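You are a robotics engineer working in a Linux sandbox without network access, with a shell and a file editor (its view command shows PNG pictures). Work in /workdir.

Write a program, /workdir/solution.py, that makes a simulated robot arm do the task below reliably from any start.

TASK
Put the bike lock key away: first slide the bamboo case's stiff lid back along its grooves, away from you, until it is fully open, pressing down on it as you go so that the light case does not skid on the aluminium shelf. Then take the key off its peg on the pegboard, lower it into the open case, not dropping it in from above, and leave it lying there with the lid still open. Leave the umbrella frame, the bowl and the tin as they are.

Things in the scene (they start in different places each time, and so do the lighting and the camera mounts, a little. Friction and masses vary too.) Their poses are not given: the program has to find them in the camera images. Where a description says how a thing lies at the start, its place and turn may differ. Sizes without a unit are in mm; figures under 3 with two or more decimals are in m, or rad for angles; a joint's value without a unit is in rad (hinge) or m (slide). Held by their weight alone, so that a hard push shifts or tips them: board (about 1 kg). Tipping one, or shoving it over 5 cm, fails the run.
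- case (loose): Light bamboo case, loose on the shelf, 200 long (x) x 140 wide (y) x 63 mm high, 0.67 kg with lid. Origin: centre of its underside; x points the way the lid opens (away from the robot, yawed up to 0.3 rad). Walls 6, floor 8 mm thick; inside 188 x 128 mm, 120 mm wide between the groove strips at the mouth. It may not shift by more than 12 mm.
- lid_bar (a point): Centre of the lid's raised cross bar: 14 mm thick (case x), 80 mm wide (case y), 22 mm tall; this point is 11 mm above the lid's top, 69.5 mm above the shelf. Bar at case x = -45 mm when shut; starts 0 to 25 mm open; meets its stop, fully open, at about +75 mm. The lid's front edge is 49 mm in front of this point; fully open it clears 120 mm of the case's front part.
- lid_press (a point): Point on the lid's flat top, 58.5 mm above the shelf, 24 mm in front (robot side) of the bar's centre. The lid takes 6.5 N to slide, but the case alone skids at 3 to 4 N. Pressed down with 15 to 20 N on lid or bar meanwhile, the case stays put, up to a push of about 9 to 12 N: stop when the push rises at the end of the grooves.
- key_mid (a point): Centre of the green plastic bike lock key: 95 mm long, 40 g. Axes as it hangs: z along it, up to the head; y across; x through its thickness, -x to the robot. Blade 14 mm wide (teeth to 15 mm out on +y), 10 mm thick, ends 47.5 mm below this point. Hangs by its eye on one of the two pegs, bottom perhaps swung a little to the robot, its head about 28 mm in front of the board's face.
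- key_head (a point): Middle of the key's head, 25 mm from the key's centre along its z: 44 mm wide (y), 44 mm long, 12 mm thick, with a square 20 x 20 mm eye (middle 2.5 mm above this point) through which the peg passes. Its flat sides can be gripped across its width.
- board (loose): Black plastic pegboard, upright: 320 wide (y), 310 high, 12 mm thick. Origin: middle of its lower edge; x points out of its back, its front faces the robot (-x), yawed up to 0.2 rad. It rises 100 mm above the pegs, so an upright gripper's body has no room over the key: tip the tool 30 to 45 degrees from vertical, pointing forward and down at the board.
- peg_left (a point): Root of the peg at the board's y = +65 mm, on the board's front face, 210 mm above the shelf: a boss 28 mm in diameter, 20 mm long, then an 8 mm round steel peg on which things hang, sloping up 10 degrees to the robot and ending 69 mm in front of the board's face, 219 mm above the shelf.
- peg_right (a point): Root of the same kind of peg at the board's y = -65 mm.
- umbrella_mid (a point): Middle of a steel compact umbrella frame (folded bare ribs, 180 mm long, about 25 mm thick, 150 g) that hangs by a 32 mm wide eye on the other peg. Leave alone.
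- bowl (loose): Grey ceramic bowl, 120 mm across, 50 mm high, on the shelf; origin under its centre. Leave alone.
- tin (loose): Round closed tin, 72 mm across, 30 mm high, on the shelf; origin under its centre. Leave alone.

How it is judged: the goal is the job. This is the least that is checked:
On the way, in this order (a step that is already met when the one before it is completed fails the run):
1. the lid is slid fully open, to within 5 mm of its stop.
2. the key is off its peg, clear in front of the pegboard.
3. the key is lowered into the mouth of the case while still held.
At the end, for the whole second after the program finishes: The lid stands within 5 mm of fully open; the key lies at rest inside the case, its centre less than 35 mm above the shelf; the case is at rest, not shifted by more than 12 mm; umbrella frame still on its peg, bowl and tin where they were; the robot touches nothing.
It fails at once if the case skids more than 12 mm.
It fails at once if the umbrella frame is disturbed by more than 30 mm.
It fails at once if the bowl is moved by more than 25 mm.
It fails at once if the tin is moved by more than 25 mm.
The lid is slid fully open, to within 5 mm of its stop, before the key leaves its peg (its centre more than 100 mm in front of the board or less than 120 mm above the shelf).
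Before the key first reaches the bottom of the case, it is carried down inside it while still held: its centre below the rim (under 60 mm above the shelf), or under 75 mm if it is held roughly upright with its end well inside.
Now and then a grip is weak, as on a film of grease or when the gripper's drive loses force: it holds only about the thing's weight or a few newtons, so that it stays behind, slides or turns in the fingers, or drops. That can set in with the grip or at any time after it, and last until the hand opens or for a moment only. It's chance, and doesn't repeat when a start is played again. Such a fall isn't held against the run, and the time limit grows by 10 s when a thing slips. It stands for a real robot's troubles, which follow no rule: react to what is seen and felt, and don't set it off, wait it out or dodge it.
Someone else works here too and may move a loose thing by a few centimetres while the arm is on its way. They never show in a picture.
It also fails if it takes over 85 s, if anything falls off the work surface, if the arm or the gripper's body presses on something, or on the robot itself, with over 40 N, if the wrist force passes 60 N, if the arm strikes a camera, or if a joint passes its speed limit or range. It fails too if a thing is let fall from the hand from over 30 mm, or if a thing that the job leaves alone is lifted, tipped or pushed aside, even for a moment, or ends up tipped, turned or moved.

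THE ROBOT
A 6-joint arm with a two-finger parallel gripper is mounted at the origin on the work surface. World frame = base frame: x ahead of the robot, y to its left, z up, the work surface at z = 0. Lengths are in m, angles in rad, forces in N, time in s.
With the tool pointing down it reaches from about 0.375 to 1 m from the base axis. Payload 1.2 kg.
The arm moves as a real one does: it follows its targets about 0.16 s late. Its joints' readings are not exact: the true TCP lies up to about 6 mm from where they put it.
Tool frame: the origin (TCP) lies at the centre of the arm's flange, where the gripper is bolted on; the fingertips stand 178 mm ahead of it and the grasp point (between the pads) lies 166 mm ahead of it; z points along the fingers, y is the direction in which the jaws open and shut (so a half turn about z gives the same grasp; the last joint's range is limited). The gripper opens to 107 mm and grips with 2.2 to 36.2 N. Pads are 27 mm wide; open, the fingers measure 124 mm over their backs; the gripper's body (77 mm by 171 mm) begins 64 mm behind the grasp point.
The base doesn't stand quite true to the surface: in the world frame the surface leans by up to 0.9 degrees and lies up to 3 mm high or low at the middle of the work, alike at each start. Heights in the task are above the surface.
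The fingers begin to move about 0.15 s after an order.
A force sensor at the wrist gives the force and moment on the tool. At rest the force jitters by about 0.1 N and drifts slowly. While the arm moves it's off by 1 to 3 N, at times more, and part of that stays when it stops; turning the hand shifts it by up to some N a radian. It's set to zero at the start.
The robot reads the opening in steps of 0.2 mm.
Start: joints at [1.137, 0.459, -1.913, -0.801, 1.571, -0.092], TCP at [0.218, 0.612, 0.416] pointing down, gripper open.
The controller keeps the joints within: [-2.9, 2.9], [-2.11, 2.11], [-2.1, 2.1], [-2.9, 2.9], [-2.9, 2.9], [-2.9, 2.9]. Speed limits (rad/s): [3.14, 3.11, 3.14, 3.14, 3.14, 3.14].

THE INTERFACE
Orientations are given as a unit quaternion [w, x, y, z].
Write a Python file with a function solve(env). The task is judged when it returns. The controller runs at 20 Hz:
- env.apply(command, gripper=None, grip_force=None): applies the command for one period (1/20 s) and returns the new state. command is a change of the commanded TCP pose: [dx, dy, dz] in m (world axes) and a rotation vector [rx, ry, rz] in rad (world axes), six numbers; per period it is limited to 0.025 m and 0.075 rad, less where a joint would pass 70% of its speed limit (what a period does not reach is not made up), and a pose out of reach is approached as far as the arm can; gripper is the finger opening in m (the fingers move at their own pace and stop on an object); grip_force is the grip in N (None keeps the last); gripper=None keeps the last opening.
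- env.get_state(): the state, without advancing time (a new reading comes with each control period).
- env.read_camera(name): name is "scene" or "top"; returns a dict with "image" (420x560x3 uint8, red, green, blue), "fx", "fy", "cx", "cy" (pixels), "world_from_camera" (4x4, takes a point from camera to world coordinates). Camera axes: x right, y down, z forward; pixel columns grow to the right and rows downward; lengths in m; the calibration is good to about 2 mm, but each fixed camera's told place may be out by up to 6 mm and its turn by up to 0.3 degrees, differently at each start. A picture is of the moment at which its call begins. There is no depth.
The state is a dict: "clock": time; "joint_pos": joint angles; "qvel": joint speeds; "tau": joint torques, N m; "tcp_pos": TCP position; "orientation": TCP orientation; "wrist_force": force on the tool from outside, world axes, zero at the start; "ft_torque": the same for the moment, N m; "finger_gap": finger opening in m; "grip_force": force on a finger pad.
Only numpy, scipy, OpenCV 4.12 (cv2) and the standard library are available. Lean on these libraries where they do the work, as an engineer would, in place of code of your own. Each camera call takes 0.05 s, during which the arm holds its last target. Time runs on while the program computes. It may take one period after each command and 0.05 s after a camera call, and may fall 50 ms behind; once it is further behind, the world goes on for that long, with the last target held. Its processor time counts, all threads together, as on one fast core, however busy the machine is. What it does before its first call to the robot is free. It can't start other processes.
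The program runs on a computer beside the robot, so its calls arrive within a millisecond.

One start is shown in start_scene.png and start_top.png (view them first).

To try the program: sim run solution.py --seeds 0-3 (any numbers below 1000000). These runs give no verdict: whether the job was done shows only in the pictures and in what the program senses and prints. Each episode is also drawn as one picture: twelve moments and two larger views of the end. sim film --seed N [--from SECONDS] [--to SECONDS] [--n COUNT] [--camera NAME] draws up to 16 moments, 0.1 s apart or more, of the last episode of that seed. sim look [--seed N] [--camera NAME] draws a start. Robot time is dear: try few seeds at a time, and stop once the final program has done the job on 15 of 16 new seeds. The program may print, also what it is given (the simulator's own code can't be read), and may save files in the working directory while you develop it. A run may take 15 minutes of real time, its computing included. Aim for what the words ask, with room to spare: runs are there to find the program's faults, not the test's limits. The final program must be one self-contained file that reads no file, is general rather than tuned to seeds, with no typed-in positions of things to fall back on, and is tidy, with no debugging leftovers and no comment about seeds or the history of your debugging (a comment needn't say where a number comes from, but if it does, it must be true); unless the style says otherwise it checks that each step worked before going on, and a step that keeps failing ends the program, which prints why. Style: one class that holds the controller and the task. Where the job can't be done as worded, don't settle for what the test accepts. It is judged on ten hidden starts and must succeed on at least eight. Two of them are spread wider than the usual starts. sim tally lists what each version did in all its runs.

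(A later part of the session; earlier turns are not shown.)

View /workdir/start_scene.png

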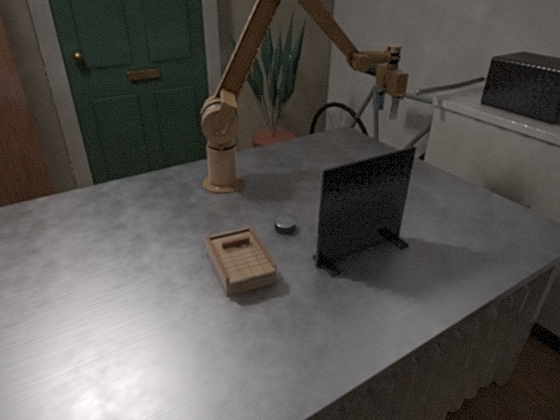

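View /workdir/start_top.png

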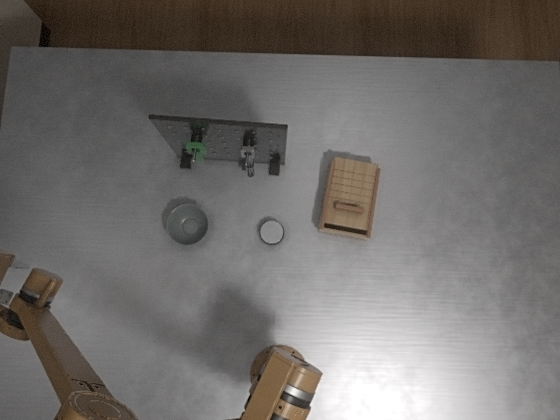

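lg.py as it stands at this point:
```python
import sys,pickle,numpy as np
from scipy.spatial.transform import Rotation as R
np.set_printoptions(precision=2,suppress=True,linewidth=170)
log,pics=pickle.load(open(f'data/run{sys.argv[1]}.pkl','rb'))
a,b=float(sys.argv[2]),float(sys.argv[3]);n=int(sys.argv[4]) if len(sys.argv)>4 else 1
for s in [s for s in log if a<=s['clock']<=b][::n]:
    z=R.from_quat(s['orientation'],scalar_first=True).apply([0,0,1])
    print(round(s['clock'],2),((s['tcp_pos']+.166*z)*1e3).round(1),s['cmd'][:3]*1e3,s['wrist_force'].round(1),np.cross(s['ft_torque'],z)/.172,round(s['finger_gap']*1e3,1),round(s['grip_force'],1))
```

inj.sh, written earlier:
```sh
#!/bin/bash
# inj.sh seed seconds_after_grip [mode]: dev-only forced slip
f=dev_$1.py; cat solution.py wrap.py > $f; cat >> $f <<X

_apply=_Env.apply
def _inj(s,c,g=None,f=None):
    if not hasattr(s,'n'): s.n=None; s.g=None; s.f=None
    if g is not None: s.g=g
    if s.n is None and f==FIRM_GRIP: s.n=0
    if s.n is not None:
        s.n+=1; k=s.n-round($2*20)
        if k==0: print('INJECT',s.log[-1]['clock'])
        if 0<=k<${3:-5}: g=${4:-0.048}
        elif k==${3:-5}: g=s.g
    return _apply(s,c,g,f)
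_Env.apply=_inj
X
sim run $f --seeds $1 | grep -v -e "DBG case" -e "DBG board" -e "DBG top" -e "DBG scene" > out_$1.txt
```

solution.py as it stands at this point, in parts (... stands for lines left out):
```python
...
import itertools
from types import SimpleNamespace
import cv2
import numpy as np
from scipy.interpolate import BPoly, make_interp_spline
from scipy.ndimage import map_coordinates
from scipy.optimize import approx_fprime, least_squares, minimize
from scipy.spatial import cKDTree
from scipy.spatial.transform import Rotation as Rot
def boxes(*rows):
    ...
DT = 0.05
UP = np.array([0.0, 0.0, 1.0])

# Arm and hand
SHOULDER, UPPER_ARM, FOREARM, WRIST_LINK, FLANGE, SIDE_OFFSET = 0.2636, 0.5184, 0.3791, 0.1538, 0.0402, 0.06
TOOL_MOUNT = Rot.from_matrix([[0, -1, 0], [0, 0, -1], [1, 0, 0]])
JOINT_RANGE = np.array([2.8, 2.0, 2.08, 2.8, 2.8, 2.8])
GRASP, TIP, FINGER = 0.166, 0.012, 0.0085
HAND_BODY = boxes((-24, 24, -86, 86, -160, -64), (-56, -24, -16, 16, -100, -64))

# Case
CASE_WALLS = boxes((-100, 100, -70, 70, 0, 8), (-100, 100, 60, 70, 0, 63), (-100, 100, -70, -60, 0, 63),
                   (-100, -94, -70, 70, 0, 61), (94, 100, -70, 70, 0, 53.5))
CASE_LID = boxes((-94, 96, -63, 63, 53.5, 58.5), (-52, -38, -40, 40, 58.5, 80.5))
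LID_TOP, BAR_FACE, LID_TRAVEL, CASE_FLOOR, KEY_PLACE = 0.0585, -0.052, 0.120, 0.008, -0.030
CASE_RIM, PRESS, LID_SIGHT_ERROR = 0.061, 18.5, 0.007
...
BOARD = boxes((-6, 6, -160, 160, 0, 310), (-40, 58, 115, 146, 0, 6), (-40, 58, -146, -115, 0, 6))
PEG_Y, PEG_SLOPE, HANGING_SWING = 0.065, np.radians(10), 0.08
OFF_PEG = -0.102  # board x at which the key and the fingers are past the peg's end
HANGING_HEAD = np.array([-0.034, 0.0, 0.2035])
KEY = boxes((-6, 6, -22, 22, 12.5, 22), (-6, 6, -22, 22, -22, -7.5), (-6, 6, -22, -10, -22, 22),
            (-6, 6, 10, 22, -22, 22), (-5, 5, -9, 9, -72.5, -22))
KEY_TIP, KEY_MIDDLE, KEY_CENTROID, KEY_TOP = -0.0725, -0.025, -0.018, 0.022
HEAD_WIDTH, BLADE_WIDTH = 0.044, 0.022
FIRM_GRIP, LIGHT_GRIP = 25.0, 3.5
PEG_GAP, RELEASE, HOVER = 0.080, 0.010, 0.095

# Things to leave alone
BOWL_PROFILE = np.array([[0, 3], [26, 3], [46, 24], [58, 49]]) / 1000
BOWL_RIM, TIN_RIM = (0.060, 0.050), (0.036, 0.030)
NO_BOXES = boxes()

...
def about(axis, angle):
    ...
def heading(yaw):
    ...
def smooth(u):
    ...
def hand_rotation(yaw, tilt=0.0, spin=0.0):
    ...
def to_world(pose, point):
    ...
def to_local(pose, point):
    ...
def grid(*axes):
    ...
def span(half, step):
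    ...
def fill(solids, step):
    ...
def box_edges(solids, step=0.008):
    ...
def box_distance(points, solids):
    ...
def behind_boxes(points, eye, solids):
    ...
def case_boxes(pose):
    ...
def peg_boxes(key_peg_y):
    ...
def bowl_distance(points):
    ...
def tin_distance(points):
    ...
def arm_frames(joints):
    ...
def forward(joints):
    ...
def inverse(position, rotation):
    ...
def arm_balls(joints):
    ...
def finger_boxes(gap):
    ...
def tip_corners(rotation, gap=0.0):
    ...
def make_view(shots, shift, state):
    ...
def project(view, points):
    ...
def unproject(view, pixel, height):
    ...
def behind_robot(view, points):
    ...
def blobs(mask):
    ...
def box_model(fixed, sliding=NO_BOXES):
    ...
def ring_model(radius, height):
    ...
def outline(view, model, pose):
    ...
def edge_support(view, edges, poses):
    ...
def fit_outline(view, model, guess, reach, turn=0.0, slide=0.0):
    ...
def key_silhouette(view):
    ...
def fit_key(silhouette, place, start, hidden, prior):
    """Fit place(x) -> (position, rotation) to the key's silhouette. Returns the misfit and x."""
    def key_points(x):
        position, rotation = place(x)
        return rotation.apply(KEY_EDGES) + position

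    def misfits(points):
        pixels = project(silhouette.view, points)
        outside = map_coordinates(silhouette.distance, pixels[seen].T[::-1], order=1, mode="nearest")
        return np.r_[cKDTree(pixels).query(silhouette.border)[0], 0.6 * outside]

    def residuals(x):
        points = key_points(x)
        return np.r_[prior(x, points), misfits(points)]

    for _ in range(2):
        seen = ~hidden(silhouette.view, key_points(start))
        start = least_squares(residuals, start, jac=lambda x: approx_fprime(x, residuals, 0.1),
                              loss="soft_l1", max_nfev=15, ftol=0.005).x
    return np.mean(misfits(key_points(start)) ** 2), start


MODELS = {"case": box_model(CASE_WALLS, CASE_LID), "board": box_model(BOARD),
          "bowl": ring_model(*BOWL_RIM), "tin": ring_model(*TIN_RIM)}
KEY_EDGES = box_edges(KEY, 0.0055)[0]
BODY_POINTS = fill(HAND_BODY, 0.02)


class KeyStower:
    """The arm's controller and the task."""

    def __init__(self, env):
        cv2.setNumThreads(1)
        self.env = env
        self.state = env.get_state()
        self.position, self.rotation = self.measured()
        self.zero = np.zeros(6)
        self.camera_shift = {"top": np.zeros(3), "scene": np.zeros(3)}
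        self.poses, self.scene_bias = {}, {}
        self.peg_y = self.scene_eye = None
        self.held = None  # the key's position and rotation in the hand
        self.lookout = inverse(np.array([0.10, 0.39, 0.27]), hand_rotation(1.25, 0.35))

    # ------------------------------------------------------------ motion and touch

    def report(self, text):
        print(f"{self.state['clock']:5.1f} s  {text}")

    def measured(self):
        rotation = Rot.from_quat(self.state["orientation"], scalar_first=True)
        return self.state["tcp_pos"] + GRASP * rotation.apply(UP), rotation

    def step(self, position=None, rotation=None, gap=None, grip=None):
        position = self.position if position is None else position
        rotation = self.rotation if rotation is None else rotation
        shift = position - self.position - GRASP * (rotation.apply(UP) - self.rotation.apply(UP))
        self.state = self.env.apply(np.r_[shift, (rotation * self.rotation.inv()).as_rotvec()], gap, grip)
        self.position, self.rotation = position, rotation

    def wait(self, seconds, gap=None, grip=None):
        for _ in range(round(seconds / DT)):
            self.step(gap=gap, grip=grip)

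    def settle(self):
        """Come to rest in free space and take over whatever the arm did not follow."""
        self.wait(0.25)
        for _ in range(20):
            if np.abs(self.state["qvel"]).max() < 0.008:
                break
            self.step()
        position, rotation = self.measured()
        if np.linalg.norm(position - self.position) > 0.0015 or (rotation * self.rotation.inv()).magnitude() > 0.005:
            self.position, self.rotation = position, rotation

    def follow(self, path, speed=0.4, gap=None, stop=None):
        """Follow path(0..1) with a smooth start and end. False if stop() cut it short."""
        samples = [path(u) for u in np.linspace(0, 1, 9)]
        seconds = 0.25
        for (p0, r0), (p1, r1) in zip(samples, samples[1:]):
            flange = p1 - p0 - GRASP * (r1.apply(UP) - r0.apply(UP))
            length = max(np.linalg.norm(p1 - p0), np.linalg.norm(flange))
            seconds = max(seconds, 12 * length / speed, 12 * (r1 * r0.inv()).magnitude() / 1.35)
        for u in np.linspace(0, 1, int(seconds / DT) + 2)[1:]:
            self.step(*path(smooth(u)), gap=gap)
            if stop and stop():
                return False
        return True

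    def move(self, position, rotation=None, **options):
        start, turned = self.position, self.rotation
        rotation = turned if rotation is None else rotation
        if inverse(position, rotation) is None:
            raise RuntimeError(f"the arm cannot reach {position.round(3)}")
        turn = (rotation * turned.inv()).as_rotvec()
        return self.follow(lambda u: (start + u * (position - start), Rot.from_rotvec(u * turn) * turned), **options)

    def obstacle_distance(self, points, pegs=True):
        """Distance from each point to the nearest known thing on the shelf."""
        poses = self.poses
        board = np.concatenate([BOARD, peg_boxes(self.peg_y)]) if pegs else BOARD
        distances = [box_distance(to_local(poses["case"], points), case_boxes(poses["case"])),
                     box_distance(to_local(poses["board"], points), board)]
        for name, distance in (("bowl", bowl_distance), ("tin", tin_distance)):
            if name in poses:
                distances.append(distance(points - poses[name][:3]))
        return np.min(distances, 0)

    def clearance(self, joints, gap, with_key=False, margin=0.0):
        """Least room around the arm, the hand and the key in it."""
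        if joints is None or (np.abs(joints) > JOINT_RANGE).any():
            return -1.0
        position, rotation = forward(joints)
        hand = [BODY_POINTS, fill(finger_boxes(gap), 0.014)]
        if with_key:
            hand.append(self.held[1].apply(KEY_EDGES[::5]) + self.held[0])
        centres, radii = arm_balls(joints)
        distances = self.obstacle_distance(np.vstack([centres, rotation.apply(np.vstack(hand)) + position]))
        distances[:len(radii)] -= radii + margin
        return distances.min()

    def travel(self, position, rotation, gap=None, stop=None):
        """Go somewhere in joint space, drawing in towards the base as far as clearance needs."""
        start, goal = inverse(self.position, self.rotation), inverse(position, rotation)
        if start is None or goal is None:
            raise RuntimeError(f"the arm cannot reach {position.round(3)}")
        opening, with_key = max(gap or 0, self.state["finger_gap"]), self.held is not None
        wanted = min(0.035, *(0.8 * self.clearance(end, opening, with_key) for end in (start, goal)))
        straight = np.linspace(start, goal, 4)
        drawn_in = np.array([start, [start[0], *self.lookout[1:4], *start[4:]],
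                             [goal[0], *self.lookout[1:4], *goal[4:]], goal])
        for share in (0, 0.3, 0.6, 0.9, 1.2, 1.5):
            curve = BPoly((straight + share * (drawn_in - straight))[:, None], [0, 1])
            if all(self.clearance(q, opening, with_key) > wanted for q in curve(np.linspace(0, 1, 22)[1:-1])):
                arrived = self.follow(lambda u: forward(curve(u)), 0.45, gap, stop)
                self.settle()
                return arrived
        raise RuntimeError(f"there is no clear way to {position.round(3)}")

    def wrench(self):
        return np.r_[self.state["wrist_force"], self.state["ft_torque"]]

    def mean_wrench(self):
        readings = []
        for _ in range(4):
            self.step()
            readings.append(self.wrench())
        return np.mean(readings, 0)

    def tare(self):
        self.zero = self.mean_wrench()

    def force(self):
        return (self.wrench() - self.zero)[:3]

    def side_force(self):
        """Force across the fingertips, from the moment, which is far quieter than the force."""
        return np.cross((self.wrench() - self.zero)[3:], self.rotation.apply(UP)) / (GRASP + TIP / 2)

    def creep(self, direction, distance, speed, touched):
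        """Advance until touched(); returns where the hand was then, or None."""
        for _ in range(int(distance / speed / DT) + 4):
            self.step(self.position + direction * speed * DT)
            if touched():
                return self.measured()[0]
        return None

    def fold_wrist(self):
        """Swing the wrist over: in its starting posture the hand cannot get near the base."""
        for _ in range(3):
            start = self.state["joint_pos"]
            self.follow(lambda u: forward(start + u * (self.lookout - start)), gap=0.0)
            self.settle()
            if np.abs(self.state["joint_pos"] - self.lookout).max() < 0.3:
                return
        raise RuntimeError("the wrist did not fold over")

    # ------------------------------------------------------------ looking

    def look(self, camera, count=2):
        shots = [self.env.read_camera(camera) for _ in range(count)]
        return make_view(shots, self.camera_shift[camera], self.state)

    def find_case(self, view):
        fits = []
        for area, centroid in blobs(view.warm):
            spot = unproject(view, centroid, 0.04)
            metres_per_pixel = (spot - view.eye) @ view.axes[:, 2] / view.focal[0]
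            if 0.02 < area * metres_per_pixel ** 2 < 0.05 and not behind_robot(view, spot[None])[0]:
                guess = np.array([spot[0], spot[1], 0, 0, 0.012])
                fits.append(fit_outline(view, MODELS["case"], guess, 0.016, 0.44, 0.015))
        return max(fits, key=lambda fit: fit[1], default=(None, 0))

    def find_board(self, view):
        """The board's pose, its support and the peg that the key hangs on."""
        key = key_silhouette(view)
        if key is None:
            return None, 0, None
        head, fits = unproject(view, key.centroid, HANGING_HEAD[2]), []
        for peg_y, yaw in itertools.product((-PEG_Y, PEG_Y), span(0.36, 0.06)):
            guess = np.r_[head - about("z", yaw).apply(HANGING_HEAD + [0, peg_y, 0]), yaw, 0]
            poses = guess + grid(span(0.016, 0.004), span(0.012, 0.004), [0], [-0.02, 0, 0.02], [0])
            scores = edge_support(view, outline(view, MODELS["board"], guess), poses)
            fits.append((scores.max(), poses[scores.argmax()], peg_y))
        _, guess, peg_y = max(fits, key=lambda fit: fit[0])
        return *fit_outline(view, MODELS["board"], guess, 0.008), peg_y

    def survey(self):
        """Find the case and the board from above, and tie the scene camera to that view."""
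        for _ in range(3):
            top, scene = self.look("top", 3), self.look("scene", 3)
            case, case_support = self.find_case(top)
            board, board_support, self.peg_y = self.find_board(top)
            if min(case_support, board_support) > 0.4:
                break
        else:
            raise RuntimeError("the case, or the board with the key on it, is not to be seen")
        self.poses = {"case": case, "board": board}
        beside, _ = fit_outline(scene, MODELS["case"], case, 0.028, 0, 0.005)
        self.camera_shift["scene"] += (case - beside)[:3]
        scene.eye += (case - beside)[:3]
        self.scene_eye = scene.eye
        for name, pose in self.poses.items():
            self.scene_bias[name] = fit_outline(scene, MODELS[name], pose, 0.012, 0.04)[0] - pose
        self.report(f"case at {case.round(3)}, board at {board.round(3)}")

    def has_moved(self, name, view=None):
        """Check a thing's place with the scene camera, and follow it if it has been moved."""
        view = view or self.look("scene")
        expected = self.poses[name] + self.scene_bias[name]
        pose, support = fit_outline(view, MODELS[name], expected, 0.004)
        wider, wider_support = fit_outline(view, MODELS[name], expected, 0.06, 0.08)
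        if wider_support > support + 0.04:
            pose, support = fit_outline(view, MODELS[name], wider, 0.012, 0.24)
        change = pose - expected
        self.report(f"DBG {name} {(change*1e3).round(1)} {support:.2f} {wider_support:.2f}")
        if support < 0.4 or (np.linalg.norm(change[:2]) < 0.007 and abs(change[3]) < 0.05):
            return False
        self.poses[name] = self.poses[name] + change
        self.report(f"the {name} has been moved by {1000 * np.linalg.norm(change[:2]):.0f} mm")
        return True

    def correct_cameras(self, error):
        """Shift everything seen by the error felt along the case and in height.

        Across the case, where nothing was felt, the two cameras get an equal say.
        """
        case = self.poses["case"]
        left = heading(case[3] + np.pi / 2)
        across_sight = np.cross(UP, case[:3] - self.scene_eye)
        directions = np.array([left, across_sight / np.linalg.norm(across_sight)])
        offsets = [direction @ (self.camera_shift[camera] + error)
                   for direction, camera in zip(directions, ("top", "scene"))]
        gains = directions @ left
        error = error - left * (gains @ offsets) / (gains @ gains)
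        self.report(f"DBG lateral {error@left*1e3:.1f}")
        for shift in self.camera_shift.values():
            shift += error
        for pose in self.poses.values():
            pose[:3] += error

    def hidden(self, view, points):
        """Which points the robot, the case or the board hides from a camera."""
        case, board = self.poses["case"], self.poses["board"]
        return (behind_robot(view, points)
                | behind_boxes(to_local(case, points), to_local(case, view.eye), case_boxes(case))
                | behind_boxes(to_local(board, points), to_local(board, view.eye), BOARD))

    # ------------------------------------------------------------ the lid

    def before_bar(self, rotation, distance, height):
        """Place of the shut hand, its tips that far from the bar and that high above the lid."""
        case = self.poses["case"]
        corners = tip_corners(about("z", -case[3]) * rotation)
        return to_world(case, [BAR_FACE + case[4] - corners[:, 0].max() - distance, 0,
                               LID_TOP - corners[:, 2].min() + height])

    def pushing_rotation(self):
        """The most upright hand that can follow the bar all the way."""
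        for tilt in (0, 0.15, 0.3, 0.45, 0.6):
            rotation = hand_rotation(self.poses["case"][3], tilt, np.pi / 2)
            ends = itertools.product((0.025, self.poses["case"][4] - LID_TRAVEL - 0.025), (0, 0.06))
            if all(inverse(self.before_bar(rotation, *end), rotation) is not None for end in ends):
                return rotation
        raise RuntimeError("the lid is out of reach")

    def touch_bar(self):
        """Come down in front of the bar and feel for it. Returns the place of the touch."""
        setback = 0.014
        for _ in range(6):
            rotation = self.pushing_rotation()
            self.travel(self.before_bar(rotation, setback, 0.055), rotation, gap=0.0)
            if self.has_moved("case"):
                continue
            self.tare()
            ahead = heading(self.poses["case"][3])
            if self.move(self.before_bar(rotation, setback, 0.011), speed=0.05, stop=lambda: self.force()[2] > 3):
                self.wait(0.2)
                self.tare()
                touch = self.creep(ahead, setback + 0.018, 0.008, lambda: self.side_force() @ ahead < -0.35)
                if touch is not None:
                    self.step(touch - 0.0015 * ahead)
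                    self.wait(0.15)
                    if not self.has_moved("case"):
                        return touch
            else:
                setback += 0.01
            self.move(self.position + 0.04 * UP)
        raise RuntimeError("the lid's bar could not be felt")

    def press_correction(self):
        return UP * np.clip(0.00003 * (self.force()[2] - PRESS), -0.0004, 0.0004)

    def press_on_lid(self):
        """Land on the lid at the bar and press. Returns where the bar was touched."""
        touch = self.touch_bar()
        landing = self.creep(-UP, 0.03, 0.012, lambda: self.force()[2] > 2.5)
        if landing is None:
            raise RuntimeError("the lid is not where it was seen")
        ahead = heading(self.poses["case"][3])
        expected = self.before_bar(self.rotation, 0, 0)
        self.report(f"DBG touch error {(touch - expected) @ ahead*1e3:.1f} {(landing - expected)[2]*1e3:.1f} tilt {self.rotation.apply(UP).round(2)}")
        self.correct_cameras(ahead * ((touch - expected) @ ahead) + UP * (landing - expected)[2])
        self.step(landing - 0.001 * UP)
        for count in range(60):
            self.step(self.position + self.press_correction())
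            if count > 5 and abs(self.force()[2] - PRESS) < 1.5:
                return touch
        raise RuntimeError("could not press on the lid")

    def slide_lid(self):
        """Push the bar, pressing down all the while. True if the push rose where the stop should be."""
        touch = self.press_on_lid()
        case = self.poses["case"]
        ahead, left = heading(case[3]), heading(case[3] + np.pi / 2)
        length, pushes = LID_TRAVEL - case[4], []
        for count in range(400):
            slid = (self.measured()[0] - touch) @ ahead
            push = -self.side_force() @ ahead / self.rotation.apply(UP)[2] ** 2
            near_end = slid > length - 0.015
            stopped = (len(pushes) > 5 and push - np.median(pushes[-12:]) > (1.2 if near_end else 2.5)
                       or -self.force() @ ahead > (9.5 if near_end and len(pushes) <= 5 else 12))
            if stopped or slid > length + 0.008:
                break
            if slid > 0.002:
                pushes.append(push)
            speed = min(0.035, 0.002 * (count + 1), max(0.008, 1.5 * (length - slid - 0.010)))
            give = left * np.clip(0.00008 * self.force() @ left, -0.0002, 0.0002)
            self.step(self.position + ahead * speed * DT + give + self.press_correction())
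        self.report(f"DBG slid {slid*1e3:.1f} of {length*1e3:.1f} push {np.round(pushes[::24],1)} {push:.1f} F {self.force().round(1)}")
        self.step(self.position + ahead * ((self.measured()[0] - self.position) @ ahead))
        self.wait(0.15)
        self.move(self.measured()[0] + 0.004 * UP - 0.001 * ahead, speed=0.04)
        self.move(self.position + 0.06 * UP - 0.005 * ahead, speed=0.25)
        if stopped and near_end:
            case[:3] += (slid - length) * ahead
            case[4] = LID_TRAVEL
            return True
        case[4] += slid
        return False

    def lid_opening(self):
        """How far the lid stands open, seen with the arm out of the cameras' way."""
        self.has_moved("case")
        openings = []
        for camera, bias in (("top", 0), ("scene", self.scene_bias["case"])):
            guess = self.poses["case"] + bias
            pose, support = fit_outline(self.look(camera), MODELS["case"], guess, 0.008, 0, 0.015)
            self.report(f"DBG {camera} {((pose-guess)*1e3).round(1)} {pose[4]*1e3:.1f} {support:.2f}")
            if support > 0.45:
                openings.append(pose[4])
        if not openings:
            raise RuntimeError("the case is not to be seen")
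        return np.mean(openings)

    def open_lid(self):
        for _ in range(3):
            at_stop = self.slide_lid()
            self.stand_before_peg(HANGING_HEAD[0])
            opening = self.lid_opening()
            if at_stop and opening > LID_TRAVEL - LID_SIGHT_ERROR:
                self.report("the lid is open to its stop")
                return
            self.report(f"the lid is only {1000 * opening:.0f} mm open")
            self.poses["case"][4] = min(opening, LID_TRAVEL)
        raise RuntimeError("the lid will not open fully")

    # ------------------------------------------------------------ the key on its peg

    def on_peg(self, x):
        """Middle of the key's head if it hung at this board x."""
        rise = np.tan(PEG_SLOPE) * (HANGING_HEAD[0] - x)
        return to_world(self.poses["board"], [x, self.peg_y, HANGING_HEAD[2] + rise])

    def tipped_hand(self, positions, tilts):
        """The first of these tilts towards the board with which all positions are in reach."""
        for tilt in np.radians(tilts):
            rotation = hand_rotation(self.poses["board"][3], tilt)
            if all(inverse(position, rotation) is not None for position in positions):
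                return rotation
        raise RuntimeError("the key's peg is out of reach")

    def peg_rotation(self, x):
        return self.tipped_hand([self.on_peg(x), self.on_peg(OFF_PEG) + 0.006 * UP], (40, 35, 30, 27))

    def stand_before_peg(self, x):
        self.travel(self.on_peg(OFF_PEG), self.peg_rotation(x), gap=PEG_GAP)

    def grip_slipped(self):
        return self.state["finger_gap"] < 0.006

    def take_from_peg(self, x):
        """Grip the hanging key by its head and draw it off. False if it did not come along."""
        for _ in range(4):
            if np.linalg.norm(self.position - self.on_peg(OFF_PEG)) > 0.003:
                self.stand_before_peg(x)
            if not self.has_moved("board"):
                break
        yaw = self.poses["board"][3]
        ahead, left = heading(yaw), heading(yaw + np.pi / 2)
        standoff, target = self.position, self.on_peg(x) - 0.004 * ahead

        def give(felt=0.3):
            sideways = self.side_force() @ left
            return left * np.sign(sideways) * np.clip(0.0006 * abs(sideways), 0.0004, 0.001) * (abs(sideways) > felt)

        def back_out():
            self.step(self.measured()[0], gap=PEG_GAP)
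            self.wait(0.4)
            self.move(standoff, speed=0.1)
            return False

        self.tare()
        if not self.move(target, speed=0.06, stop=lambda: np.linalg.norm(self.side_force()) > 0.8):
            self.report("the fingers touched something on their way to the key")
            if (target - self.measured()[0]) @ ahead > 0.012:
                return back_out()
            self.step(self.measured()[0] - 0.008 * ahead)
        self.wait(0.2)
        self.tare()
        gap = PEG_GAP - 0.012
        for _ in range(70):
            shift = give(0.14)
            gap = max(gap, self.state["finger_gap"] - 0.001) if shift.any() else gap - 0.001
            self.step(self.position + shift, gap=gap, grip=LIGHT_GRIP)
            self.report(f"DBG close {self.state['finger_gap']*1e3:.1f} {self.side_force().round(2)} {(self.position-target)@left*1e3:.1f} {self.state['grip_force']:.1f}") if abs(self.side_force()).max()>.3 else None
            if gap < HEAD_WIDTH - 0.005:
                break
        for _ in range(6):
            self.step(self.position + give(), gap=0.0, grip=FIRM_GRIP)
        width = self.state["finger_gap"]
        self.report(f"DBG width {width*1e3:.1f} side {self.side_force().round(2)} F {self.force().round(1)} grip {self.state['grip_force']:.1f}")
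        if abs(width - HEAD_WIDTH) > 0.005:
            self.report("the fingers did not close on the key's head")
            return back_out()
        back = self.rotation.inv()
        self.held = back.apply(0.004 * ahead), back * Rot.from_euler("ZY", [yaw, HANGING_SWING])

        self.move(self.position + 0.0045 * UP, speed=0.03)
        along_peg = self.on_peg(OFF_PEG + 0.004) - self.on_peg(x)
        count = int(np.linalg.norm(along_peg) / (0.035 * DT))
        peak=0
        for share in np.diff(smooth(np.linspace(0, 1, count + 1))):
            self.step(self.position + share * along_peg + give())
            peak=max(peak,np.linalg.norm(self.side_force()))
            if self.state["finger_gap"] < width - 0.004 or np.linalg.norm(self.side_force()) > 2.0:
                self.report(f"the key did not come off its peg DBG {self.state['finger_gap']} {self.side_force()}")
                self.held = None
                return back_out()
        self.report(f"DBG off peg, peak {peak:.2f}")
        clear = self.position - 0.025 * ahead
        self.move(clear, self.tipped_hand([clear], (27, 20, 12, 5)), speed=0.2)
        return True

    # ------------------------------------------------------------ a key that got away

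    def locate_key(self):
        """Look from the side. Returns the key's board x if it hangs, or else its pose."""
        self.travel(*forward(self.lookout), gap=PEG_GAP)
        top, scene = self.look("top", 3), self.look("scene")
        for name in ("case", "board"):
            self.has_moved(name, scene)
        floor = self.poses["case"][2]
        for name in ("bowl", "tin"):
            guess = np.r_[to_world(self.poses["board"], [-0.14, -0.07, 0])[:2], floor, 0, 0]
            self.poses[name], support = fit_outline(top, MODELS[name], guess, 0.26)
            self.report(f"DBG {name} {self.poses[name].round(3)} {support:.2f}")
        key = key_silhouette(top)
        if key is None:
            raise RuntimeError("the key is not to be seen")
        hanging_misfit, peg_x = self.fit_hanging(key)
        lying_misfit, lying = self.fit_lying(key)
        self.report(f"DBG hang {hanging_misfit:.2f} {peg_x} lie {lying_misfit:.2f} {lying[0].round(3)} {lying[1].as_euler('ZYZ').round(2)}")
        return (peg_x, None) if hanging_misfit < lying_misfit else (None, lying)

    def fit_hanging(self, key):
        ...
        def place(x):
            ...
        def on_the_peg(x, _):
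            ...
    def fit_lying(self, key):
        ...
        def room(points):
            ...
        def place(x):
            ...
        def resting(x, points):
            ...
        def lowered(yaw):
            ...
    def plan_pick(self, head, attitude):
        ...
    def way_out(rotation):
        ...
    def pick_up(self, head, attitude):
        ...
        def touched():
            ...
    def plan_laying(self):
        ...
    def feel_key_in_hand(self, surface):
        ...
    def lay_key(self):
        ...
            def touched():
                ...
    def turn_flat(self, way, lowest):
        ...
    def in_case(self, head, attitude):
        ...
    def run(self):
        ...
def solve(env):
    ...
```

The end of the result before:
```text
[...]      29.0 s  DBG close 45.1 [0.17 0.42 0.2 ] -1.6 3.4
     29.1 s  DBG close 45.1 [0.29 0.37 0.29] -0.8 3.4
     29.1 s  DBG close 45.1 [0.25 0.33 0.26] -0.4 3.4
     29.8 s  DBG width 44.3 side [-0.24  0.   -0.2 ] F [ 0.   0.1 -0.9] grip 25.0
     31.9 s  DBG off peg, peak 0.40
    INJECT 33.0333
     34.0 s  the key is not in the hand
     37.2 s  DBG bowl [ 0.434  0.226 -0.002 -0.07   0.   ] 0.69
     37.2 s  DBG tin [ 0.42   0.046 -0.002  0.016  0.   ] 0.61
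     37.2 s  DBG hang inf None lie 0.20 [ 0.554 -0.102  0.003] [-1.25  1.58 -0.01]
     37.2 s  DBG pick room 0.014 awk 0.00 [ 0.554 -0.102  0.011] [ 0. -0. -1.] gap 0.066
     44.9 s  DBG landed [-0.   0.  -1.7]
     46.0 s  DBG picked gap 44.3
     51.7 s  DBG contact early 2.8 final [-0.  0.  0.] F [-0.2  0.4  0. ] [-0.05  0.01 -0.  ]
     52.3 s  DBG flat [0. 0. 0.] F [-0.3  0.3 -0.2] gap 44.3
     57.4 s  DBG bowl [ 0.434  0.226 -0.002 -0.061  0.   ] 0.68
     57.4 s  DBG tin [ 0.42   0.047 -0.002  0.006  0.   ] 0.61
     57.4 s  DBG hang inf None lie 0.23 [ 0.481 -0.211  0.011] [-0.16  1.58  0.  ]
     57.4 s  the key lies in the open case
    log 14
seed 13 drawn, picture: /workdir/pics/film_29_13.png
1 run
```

```bash
cd /workdir; python3 - <<'E'
exec(open('ed.py').read())
between("    def tipped_hand","    def grip_slipped",'''    def steepest_tilt(self, position, limit):
        """The largest tilt towards the board, up to a limit, that reaches here and just above."""
        for tilt in np.arange(limit, 0, -0.04):
            rotation = hand_rotation(self.poses["board"][3], tilt)
            if all(inverse(position + lift * UP, rotation) is not None for lift in (-0.004, 0.008)):
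                return tilt
        raise RuntimeError("the key's peg is out of reach")

    def stand_before_peg(self):
        """Returns the hand's tilt, which a board near the base forces down."""
        tilt = self.steepest_tilt(self.on_peg(OFF_PEG - 0.006), PEG_TILT)
        rotation = hand_rotation(self.poses["board"][3], tilt)
        if np.linalg.norm(self.position - self.on_peg(OFF_PEG)) > 0.003 or not rotation.approx_equal(self.rotation, 0.02):
            self.travel(self.on_peg(OFF_PEG), rotation, gap=PEG_GAP)
        return tilt

''')
rep("self.stand_before_peg(HANGING_HEAD[0])","self.stand_before_peg()")
rep("PEG_GAP, RELEASE","PEG_TILT, LEAST_PEG_TILT = 0.70, 0.47\nPEG_GAP, RELEASE")
between("    def take_from_peg","    # ------------------------------------------------------------ a key that got away",'''    def give_way(self, threshold):
        """A small step along the jaws, away from a sideways push."""
        jaws = self.rotation.apply([0, 1, 0])
        push = self.side_force() @ jaws
        return jaws * np.sign(push) * np.clip(0.0006 * abs(push), 0.0004, 0.001) * (abs(push) > threshold)

    def close_on_head(self):
        """Close slowly, centring the hand on the key. True if the fingers hold its head."""
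        self.wait(0.2)
        self.tare()
        gap = PEG_GAP - 0.012
        for _ in range(70):
            shift = self.give_way(0.14)
            gap = max(gap, self.state["finger_gap"] - 0.001) if shift.any() else gap - 0.001
            self.step(self.position + shift, gap=gap, grip=LIGHT_GRIP)
            if gap < HEAD_WIDTH - 0.005 or self.state["finger_gap"] < HEAD_WIDTH + 0.002:
                break
        for _ in range(8):
            self.step(self.position + self.give_way(0.3), gap=0.0, grip=FIRM_GRIP)
        self.report(f"DBG width {self.state['finger_gap']*1e3:.1f} side {self.side_force().round(2)} F {self.force().round(1)} grip {self.state['grip_force']:.1f} y {to_local(self.poses['board'],self.position)[1]*1e3:.1f}")
        return abs(self.state["finger_gap"] - HEAD_WIDTH) < 0.005

    def draw_off(self, x, tilt, end_tilt):
        """Lift the key clear in its eye and follow the peg. False if it slips or catches."""
        drift = DRIFT * (tilt - end_tilt)
        self.move(self.position + 0.0045 * UP, speed=0.03)
        along_peg = self.on_peg(OFF_PEG + 0.004) - self.on_peg(x)
        shares = smooth(np.linspace(0, 1, int(np.linalg.norm(along_peg) / (0.035 * DT)) + 1))
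        peak=0
        for before, share in itertools.pairwise(shares):
            self.step(self.position + (share - before) * along_peg + self.give_way(0.3 + share * drift),
                      hand_rotation(self.poses["board"][3], tilt + share * (end_tilt - tilt)))
            peak=max(peak,np.linalg.norm(self.side_force()))
            if self.state["finger_gap"] < HEAD_WIDTH - 0.003 or np.linalg.norm(self.side_force()) > 2.0 + share * drift:
                return False
        self.report(f"DBG off peg, peak {peak:.2f} tilts {tilt:.2f} {end_tilt:.2f}")
        return True

    def take_from_peg(self, x):
        """Take the key that hangs at this board x by its head. False if it did not come along."""
        for _ in range(4):
            outer_tilt = self.stand_before_peg()
            if not self.has_moved("board"):
                break
        else:
            raise RuntimeError("the board does not stay in one place")
        standoff, yaw = (self.position, self.rotation), self.poses["board"][3]
        ahead, tilt = heading(yaw), max(outer_tilt, LEAST_PEG_TILT)
        target = self.on_peg(x) - 0.004 * ahead
        self.tare()
        bump = 0.8 + DRIFT * (tilt - outer_tilt)
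        if not self.move(target, hand_rotation(yaw, tilt), speed=0.06, stop=lambda: np.linalg.norm(self.side_force()) > bump):
            self.report("the fingers touched something on their way to the key")
            self.step(self.measured()[0] - 0.008 * ahead)
        if (target - self.position) @ ahead < 0.018 and self.close_on_head():
            back = self.rotation.inv()
            self.held = back.apply(0.004 * ahead), back * Rot.from_euler("ZY", [yaw, HANGING_SWING])
            if self.draw_off(x, tilt, outer_tilt):
                clear = self.position - 0.025 * ahead
                self.move(clear, hand_rotation(yaw, self.steepest_tilt(clear, LEAST_PEG_TILT)), speed=0.2)
                return True
        self.held = None
        self.step(self.measured()[0], gap=PEG_GAP)
        self.wait(0.45)
        self.move(*standoff, speed=0.1)
        return False

''')
rep("GRASP, TIP, FINGER =","DRIFT = 4.0  # allowance for the force reading's shift as the hand turns, N per rad\nGRASP, TIP, FINGER =")
rep('''        hanging_misfit, peg_x = self.fit_hanging(key)
''','''        hanging_misfit, peg_x = self.fit_hanging(key)
        if peg_x is not None and to_local(self.poses["board"], unproject(top, key.centroid, floor))[0] > 0:
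            return peg_x, None  # seen against the board's face, so it cannot be on the shelf
''')
done()
E
./inj.sh 11 1.2; ./inj.sh 12 2.6;  ./inj.sh 14 3.1; cat out_1[124].txt
```

```text
seed 11: ran (60.53 s, 1.93 s of it while the program computed)
  peaks (forces smoothed over 0.04 s; joint_speed as a share of its limit): {'wrist_N': 22.76, 'joint_speed': 0.37}
  printed:
      5.0 s  case at [ 0.549 -0.282  0.    -0.28   0.002], board at [0.64  0.151 0.    0.175 0.   ]
     15.6 s  DBG touch error 1.4 -2.5 tilt [ 0.14 -0.04 -0.99]
     15.6 s  DBG lateral -2.1
     21.6 s  DBG slid 115.3 of 118.5 push [5.1 5.3 5.3 5.1] 7.0 F [-8.4  1.9 17.9]
     25.7 s  the lid is open to its stop
     30.2 s  DBG width 43.9 side [ 0.13 -0.26  0.07] F [-0.3 -0.7  0.4] grip 14.0 y -63.8
    INJECT 30.975
     32.6 s  the key is not in the hand
     35.2 s  DBG bowl [ 0.415  0.189 -0.003  0.033  0.   ] 0.56
     35.2 s  DBG tin [ 0.407  0.023 -0.003  0.01   0.   ] 0.70
     42.9 s  DBG width 43.9 side [-0.13 -0.01 -0.11] F [-0.2 -0.2 -0.2] grip 19.6 y -67.0
     44.9 s  DBG off peg, peak 0.34 tilts 0.70 0.70
     50.5 s  DBG contact early -13.4 final [ 23.3  -6.7 -44.1] F [ 3.  -0.4  4.8] [ 1.9  -0.79  0.  ]
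     52.3 s  DBG flat [0. 0. 0.] F [-0.2  0.1  0.5] gap 43.9
     58.2 s  DBG bowl [ 0.415  0.189 -0.003  0.041  0.   ] 0.57
     58.2 s  DBG tin [ 0.407  0.023 -0.003  0.01   0.   ] 0.70
     58.2 s  DBG hang inf None lie 0.22 [ 0.542 -0.289  0.011] [-0.32  1.58  0.  ]
     58.2 s  the key lies in the open case
    log 15
seed 11 drawn, picture: /workdir/pics/film_30_11.png
1 run
seed 12: ran (46.11 s, 1.71 s of it while the program computed)
  peaks (forces smoothed over 0.04 s; joint_speed as a share of its limit): {'wrist_N': 23.13, 'joint_speed': 0.37}
  printed:
      5.0 s  case at [ 0.465 -0.225  0.    -0.194  0.011], board at [0.525 0.164 0.    0.152 0.   ]
     16.6 s  DBG touch error -1.3 -1.6 tilt [ 0. -0. -1.]
     16.6 s  DBG lateral -0.9
     22.7 s  DBG slid 110.1 of 109.4 push [7.7 7.8 7.8 7.8] 9.1 F [-6.8  1.4 17.3]
     27.3 s  the lid is open to its stop
     31.8 s  DBG width 44.3 side [-0.06  0.22 -0.02] F [-0.3  0.1  0.1] grip 25.0 y -66.2
     34.0 s  DBG off peg, peak 0.44 tilts 0.66 0.66
    INJECT 33.9667
     35.1 s  the key is not in the hand
     37.0 s  DBG bowl [ 0.364  0.186 -0.002  0.023  0.   ] 0.60
     37.0 s  DBG tin [ 0.422 -0.011 -0.002 -0.016  0.   ] 0.66
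     37.0 s  DBG hang 0.59 -0.08419635704104117 lie 0.45 [0.495 0.112 0.004] [0.18 1.59 0.  ]
     37.0 s  DBG pick room 0.002 awk 1.61 [0.443 0.102 0.018] [ 0.52 -0.04 -0.85] gap 0.050
     42.6 s  DBG landed [ 0.8 -0.1 -4.4]
     43.7 s  DBG picked gap 19.7
    Stopped: there is no clear way to [ 0.425 -0.218  0.154]
    log 16
seed 12 drawn, picture: /workdir/pics/film_31_12.png
1 run
seed 14: ran (39.09 s, 1.79 s of it while the program computed)
  peaks (forces smoothed over 0.04 s; joint_speed as a share of its limit): {'wrist_N': 23.58, 'joint_speed': 0.37}
  printed:
      5.0 s  case at [ 0.487 -0.139  0.     0.225  0.016], board at [ 0.541  0.147  0.    -0.017  0.   ]
     15.9 s  DBG touch error -4.9 -1.9 tilt [ 0.  0. -1.]
     15.9 s  DBG lateral -1.3
     21.6 s  DBG slid 102.6 of 104.3 push [7.8 7.8 7.8 7.7] 9.9 F [-8.  -2.2 17.5]
     25.8 s  the lid is open to its stop
     30.3 s  DBG width 43.9 side [ 0.02 -0.    0.02] F [ 0.3 -0.3 -0.1] grip 25.0 y -65.4
     32.4 s  DBG off peg, peak 0.38 tilts 0.66 0.66
    INJECT 32.9333
     34.1 s  the key is not in the hand
     36.9 s  DBG bowl [ 0.406  0.239 -0.002  0.004  0.   ] 0.60
     36.9 s  DBG tin [ 0.405  0.074 -0.002 -0.017  0.   ] 0.72
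     36.9 s  DBG hang 5.25 -0.09378230196316088 lie 0.25 [0.485 0.064 0.003] [-1.04  1.57 -0.  ]
    Stopped: the key lies where the hand cannot get at it
    log 17
seed 14 drawn, picture: /workdir/pics/film_32_14.png
1 run
```

```bash
cd /workdir; python3 -c "
import cv2,numpy as np
a=[cv2.imread(f'pics/film_{n}.png')[675:,:] for n in('31_12','32_14')]
cv2.imwrite('z.png',cv2.resize(np.vstack(a),None,fx=1.5,fy=1.5))"; python3 lg.py 15 29 31.2
```

View /workdir/z.png

```text
29.02 [614.5  78.1 201. ] [0. 0. 0.] [-0.8  0.9  0.6] [-1.96 -0.4  -1.68] 61.5 0.0
29.07 [614.5  78.1 201. ] [0. 0. 0.] [-1.   0.9  0.5] [-1.96 -0.51 -1.7 ] 60.5 0.0
29.12 [614.5  78.1 201. ] [0. 0. 0.] [-0.9  1.   0.4] [-1.94 -0.37 -1.66] 59.6 0.0
29.18 [614.5  78.1 201. ] [0. 0. 0.] [-0.7  0.9  0.4] [-1.94 -0.43 -1.67] 58.4 0.0
29.23 [614.5  78.1 201. ] [0. 0. 0.] [-0.7  1.1  0.5] [-1.93 -0.39 -1.66] 57.5 0.0
29.27 [614.5  78.1 201. ] [0. 0. 0.] [-1.   1.2  0.5] [-1.92 -0.38 -1.65] 56.5 0.0
29.32 [614.5  78.1 201. ] [0. 0. 0.] [-0.8  1.   0.7] [-1.93 -0.4  -1.66] 55.6 0.0
29.38 [614.5  78.1 201. ] [0. 0. 0.] [-0.8  0.9  0.6] [-1.9  -0.4  -1.63] 54.6 0.0
29.43 [614.5  78.1 201. ] [0. 0. 0.] [-0.8  1.3  0.5] [-1.99 -0.38 -1.7 ] 53.5 0.0
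29.48 [614.5  78.1 201. ] [0. 0. 0.] [-0.7  0.8  0.7] [-2.   -0.35 -1.71] 52.5 0.0
29.52 [614.5  78.1 201. ] [0. 0. 0.] [-0.8  0.9  0.5] [-1.94 -0.45 -1.67] 51.6 0.0
29.57 [614.5  78.1 201. ] [0. 0. 0.] [-0.7  0.9  0.3] [-1.97 -0.27 -1.67] 50.6 0.1
29.62 [614.5  78.1 201. ] [0. 0. 0.] [-0.8  1.2  0.6] [-2.   -0.28 -1.7 ] 49.5 0.1
29.68 [614.5  78.1 201. ] [0. 0. 0.] [-0.9  1.3  0.4] [-1.95 -0.22 -1.65] 48.5 0.1
29.73 [614.5  78.1 201. ] [-0.07  0.39  0.  ] [-0.7  1.1  0.6] [-1.98 -0.17 -1.66] 47.6 0.1
29.77 [614.5  78.2 201. ] [-0.07  0.39  0.  ] [-0.6  1.1  0.5] [-1.95 -0.23 -1.65] 46.6 0.1
29.82 [614.5  78.4 201. ] [-0.07  0.39  0.  ] [-0.3  1.2  0.6] [-1.97 -0.21 -1.66] 45.5 0.1
29.88 [614.4  78.6 201. ] [0. 0. 0.] [-0.7  1.2  0.8] [-1.9  -0.36 -1.63] 46.8 0.0
29.93 [614.4  78.9 201. ] [0. 0. 0.] [-0.7  1.1  0.5] [-1.97 -0.31 -1.68] 47.2 0.0
29.98 [614.4  79.1 201. ] [0. 0. 0.] [-0.9  1.1  0.8] [-1.99 -0.25 -1.69] 47.4 0.0
30.02 [614.3  79.2 201. ] [0. 0. 0.] [-0.9  1.2  0.4] [-1.85 -0.31 -1.58] 44.3 24.8
30.07 [614.3  79.2 201. ] [0. 0. 0.] [-0.6  1.1  0.3] [-1.83 -0.49 -1.58] 44.3 24.8
30.12 [614.3  79.2 201. ] [0. 0. 0.] [-0.4  0.8  0.5] [-1.87 -0.56 -1.63] 44.3 24.8
30.18 [614.3  79.2 201. ] [0. 0. 0.] [-0.5  0.9  0.3] [-1.82 -0.52 -1.59] 44.3 24.8
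30.23 [614.3  79.2 201. ] [0. 0. 0.] [-1.1  0.4  0.8] [-1.79 -0.66 -1.58] 43.9 14.0
30.27 [614.3  79.2 201. ] [0.   0.   0.33] [-1.   0.9  0.7] [-1.81 -0.54 -1.58] 43.9 6.4
30.32 [614.3  79.2 201. ] [0.   0.   0.83] [-0.9  0.6  0.7] [-1.76 -0.62 -1.55] 43.9 5.8
30.38 [614.3  79.2 201. ] [0.   0.   1.08] [-0.8  0.6  0.6] [-1.74 -0.51 -1.52] 43.9 5.8
30.43 [614.2  79.2 201.1] [0.   0.   1.08] [-0.6  1.  -0.1] [-2.04 -0.39 -1.74] 43.9 5.8
30.48 [614.   79.2 201.5] [0.   0.   0.83] [-1.   1.4 -0.1] [-2.18 -0.44 -1.86] 43.9 5.8
30.52 [614.   79.2 202.4] [0.   0.   0.33] [-0.4  1.5  0. ] [-2.18 -0.39 -1.86] 43.9 5.8
30.57 [614.1  79.2 203.4] [-0.14 -0.02  0.02] [-0.4  1.3 -0.2] [-2.14 -0.42 -1.83] 43.9 5.8
30.62 [614.2  79.2 204.3] [-0.4  -0.07  0.07] [-0.2  1.2 -0.5] [-2.14 -0.37 -1.83] 43.9 5.8
30.68 [614.2  79.2 204.9] [-0.64 -0.11  0.12] [-0.9  1.   0.2] [-2.18 -0.45 -1.87] 43.9 5.8
30.73 [614.2  79.2 205.4] [-0.87 -0.15  0.16] [ 0.   0.8 -0.1] [-2.07 -0.46 -1.78] 43.9 5.8
30.77 [613.8  79.3 205.7] [-1.09 -0.19  0.2 ] [-0.8  0.7 -0.3] [-2.08 -0.49 -1.8 ] 43.9 5.8
30.82 [612.9  79.3 205.8] [-1.29 -0.23  0.23] [-0.8  0.9  0.3] [-2.17 -0.41 -1.86] 43.9 5.8
30.88 [611.9  79.3 205.9] [-1.48 -0.26  0.26] [-0.4  1.2  0.1] [-2.09 -0.39 -1.79] 43.9 5.8
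30.93 [610.7  79.2 206.1] [-1.65 -0.29  0.3 ] [-0.   0.6 -0.4] [-2.14 -0.4  -1.83] 43.9 5.8
30.98 [609.4  78.9 206.3] [-1.81 -0.32  0.32] [-0.4  0.5  0. ] [-2.08 -0.4  -1.78] 43.9 5.8
31.02 [607.9  78.6 206.6] [-1.95 -0.34  0.35] [-0.   0.6 -0.1] [-2.13 -0.5  -1.84] 43.9 5.8
31.07 [606.3  78.2 206.9] [-2.08 -0.37  0.37] [-0.4  1.1  0. ] [-2.1  -0.56 -1.82] 43.9 5.8
31.12 [604.5  77.8 207.3] [-2.19 -0.39  0.39] [ 0.1  1.8 -0.1] [-2.11 -0.48 -1.82] 43.9 5.8
31.18 [602.6  77.4 207.7] [-2.29 -0.4   0.41] [-1.   1.2  0.8] [-1.92 -0.43 -1.66] 46.4 0.0
```

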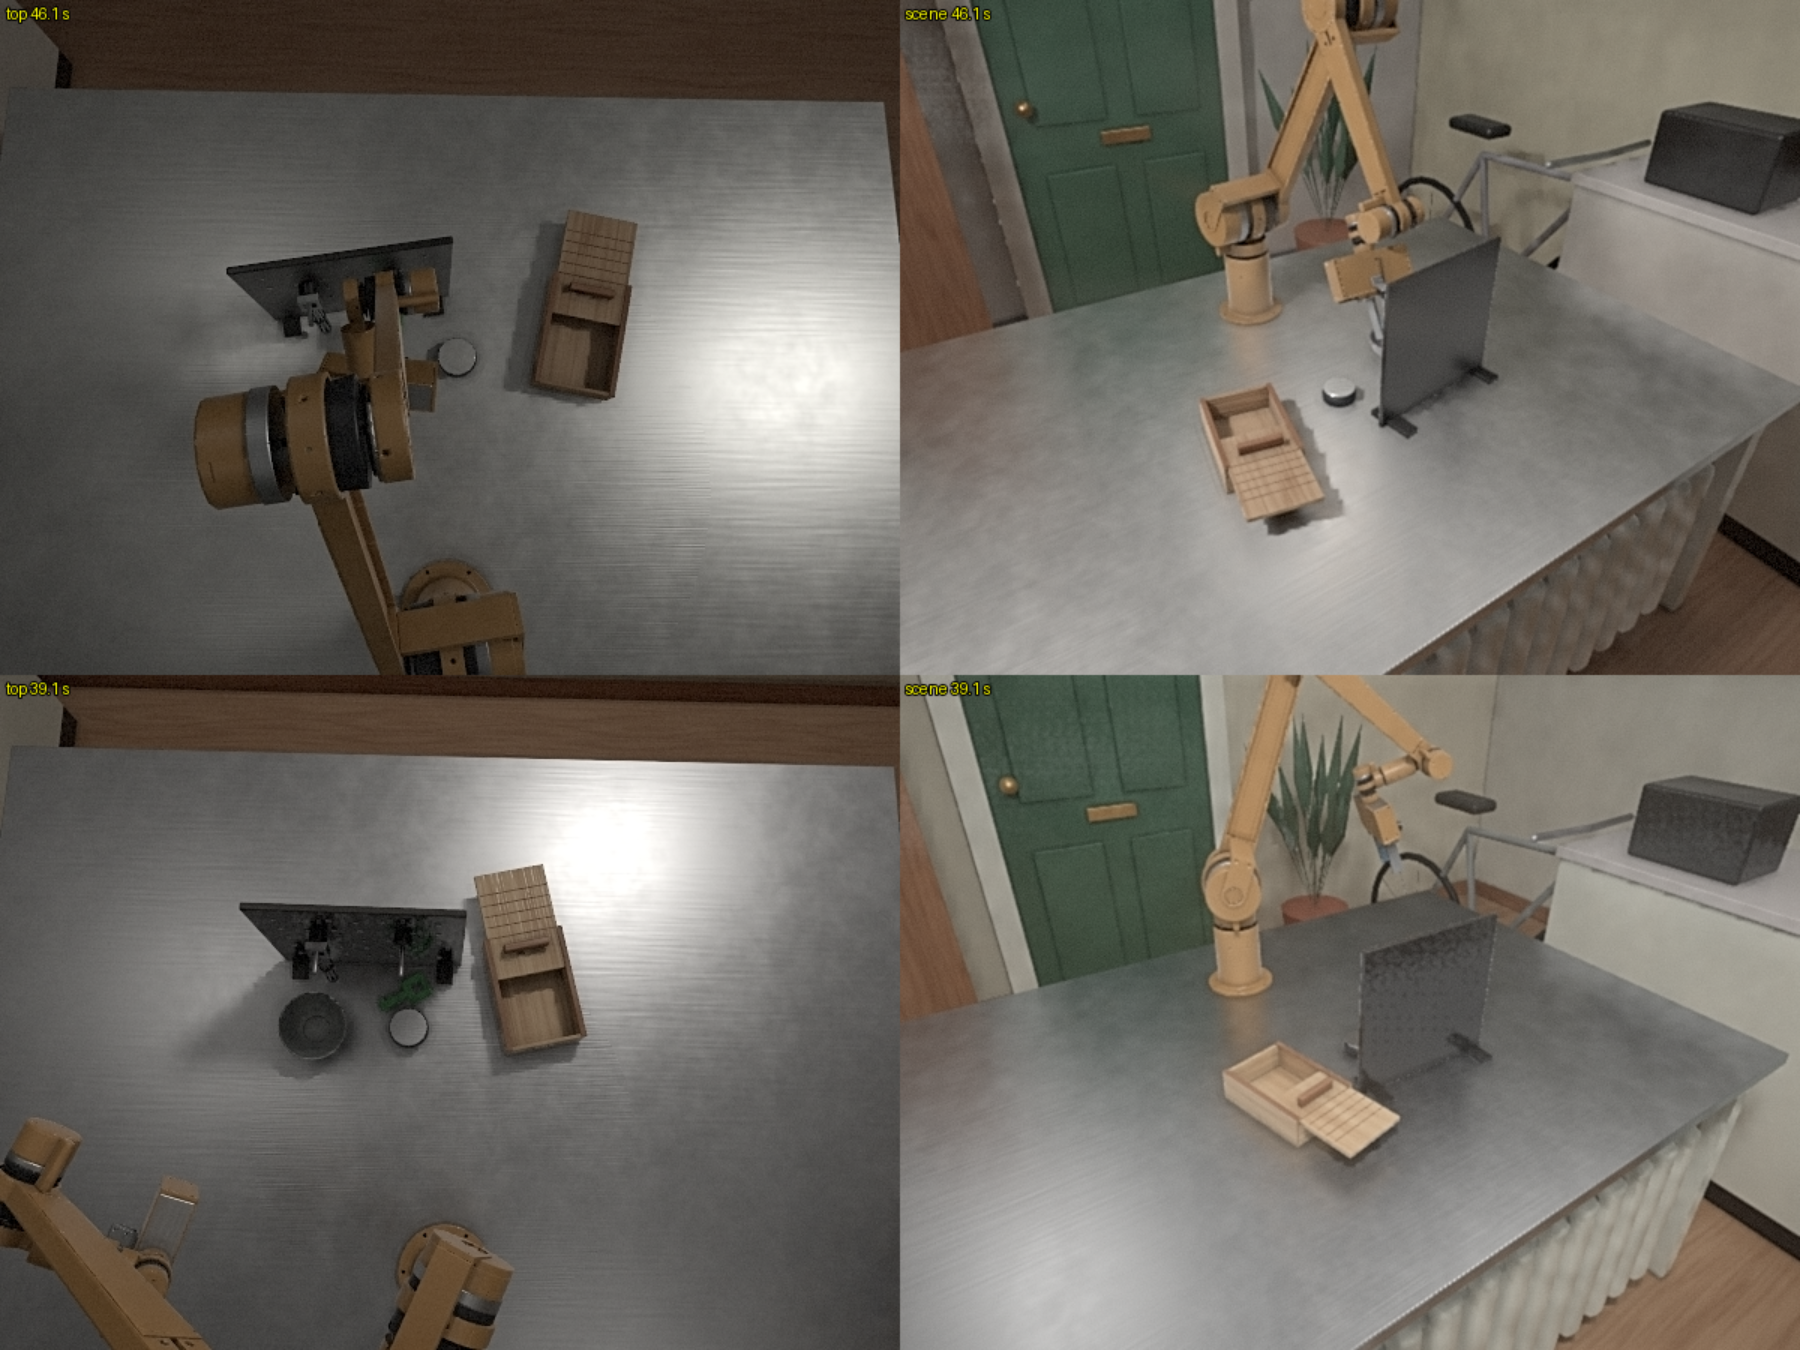

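```bash
cd /workdir; cat > gr.py <<'E'
import sys,pickle,numpy as np
for k in sys.argv[1:]:
    log,_=pickle.load(open(f'data/run{k}.pkl','rb'));o=[];last=None
    for s in log:
        if s['clock']<27 : continue
        g=s['grip_force']
        if last is None or abs(g-last)>max(1.5,.15*last): o.append(f"{s['clock']:.1f}:{g:.1f}/{s['finger_gap']*1e3:.1f}");last=g
    print(k,' '.join(o))
E
python3 gr.py $(seq 1 17)
```

```text
1 27.0:0.0/80.0 28.2:8.0/43.9 28.4:25.0/43.9 36.0:3.5/43.9 38.8:0.0/48.5
2 27.0:0.0/80.0 29.3:8.0/44.1 29.6:25.0/43.9 38.2:3.5/44.1 40.5:0.0/48.5
3 27.0:0.0/80.0 30.2:8.0/43.9 30.4:25.0/43.9 39.4:3.5/43.9 41.6:0.0/48.5
4 27.0:0.0/80.0 29.4:8.0/43.9 29.7:25.0/43.9 37.4:3.5/43.9 39.6:0.0/48.5
5 27.0:0.0/80.0 29.8:1.8/47.6 30.0:8.0/43.9 30.2:25.0/43.9 38.7:3.5/43.9 41.0:0.0/48.5
6 27.0:0.0/80.0 29.2:3.5/43.9 29.3:25.0/43.9 37.5:3.5/43.9 39.8:0.0/48.5
7 27.0:0.0/80.0 29.4:3.5/44.3 29.5:25.0/43.9 38.5:3.5/43.9 40.7:0.0/48.5
8 27.0:0.0/80.0 29.7:3.2/44.5 29.9:25.0/44.1 38.1:3.5/44.1 40.4:0.0/48.5
9 27.0:0.0/69.3 28.1:3.5/43.9 28.2:25.0/43.7 28.4:13.6/43.9 36.2:3.5/43.9 38.3:0.0/48.5
10 27.0:25.0/43.9 34.8:3.5/43.9 37.1:0.0/48.5
11 27.0:0.0/80.0 29.3:3.5/43.9 29.4:25.0/43.9 37.5:3.5/43.9 39.8:0.0/48.5
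12 27.0:0.0/80.0 30.6:3.4/44.7 31.9:24.9/44.1 33.2:0.0/46.4 33.5:1.7/35.0 33.6:0.0/15.1 33.6:25.1/6.9 33.7:0.0/11.5
13 
14 27.0:0.0/80.0 29.0:3.4/45.1 29.5:25.0/44.3 33.2:0.0/46.6 44.8:4.5/65.9 45.0:1.7/66.1 45.1:0.1/63.0 45.3:8.0/44.9 45.6:25.0/44.3 51.8:3.5/44.5 52.7:0.0/48.7
15 27.0:0.0/80.0 30.0:24.8/44.3 30.2:14.0/43.9 30.3:6.4/43.9 31.2:0.0/46.4 31.5:1.7/25.2 31.6:0.0/15.1 31.6:25.1/7.1 31.7:0.0/11.7 42.5:3.5/45.1 42.5:24.7/44.5 42.6:5.8/44.9 42.7:24.7/44.5 42.9:19.6/43.9 50.5:25.0/43.7 50.6:3.5/43.9 52.7:0.0/48.5
16 27.0:0.0/80.0 31.6:25.0/44.3 34.2:0.0/46.6 42.6:3.7/50.0 42.6:9.5/50.0 42.7:3.6/50.0 42.8:1.7/50.0 43.0:0.1/40.7 43.2:5.4/21.6 43.3:7.9/20.2 43.4:24.6/19.7
17 27.0:0.0/80.0 30.1:25.0/43.9 33.1:0.0/46.4
```

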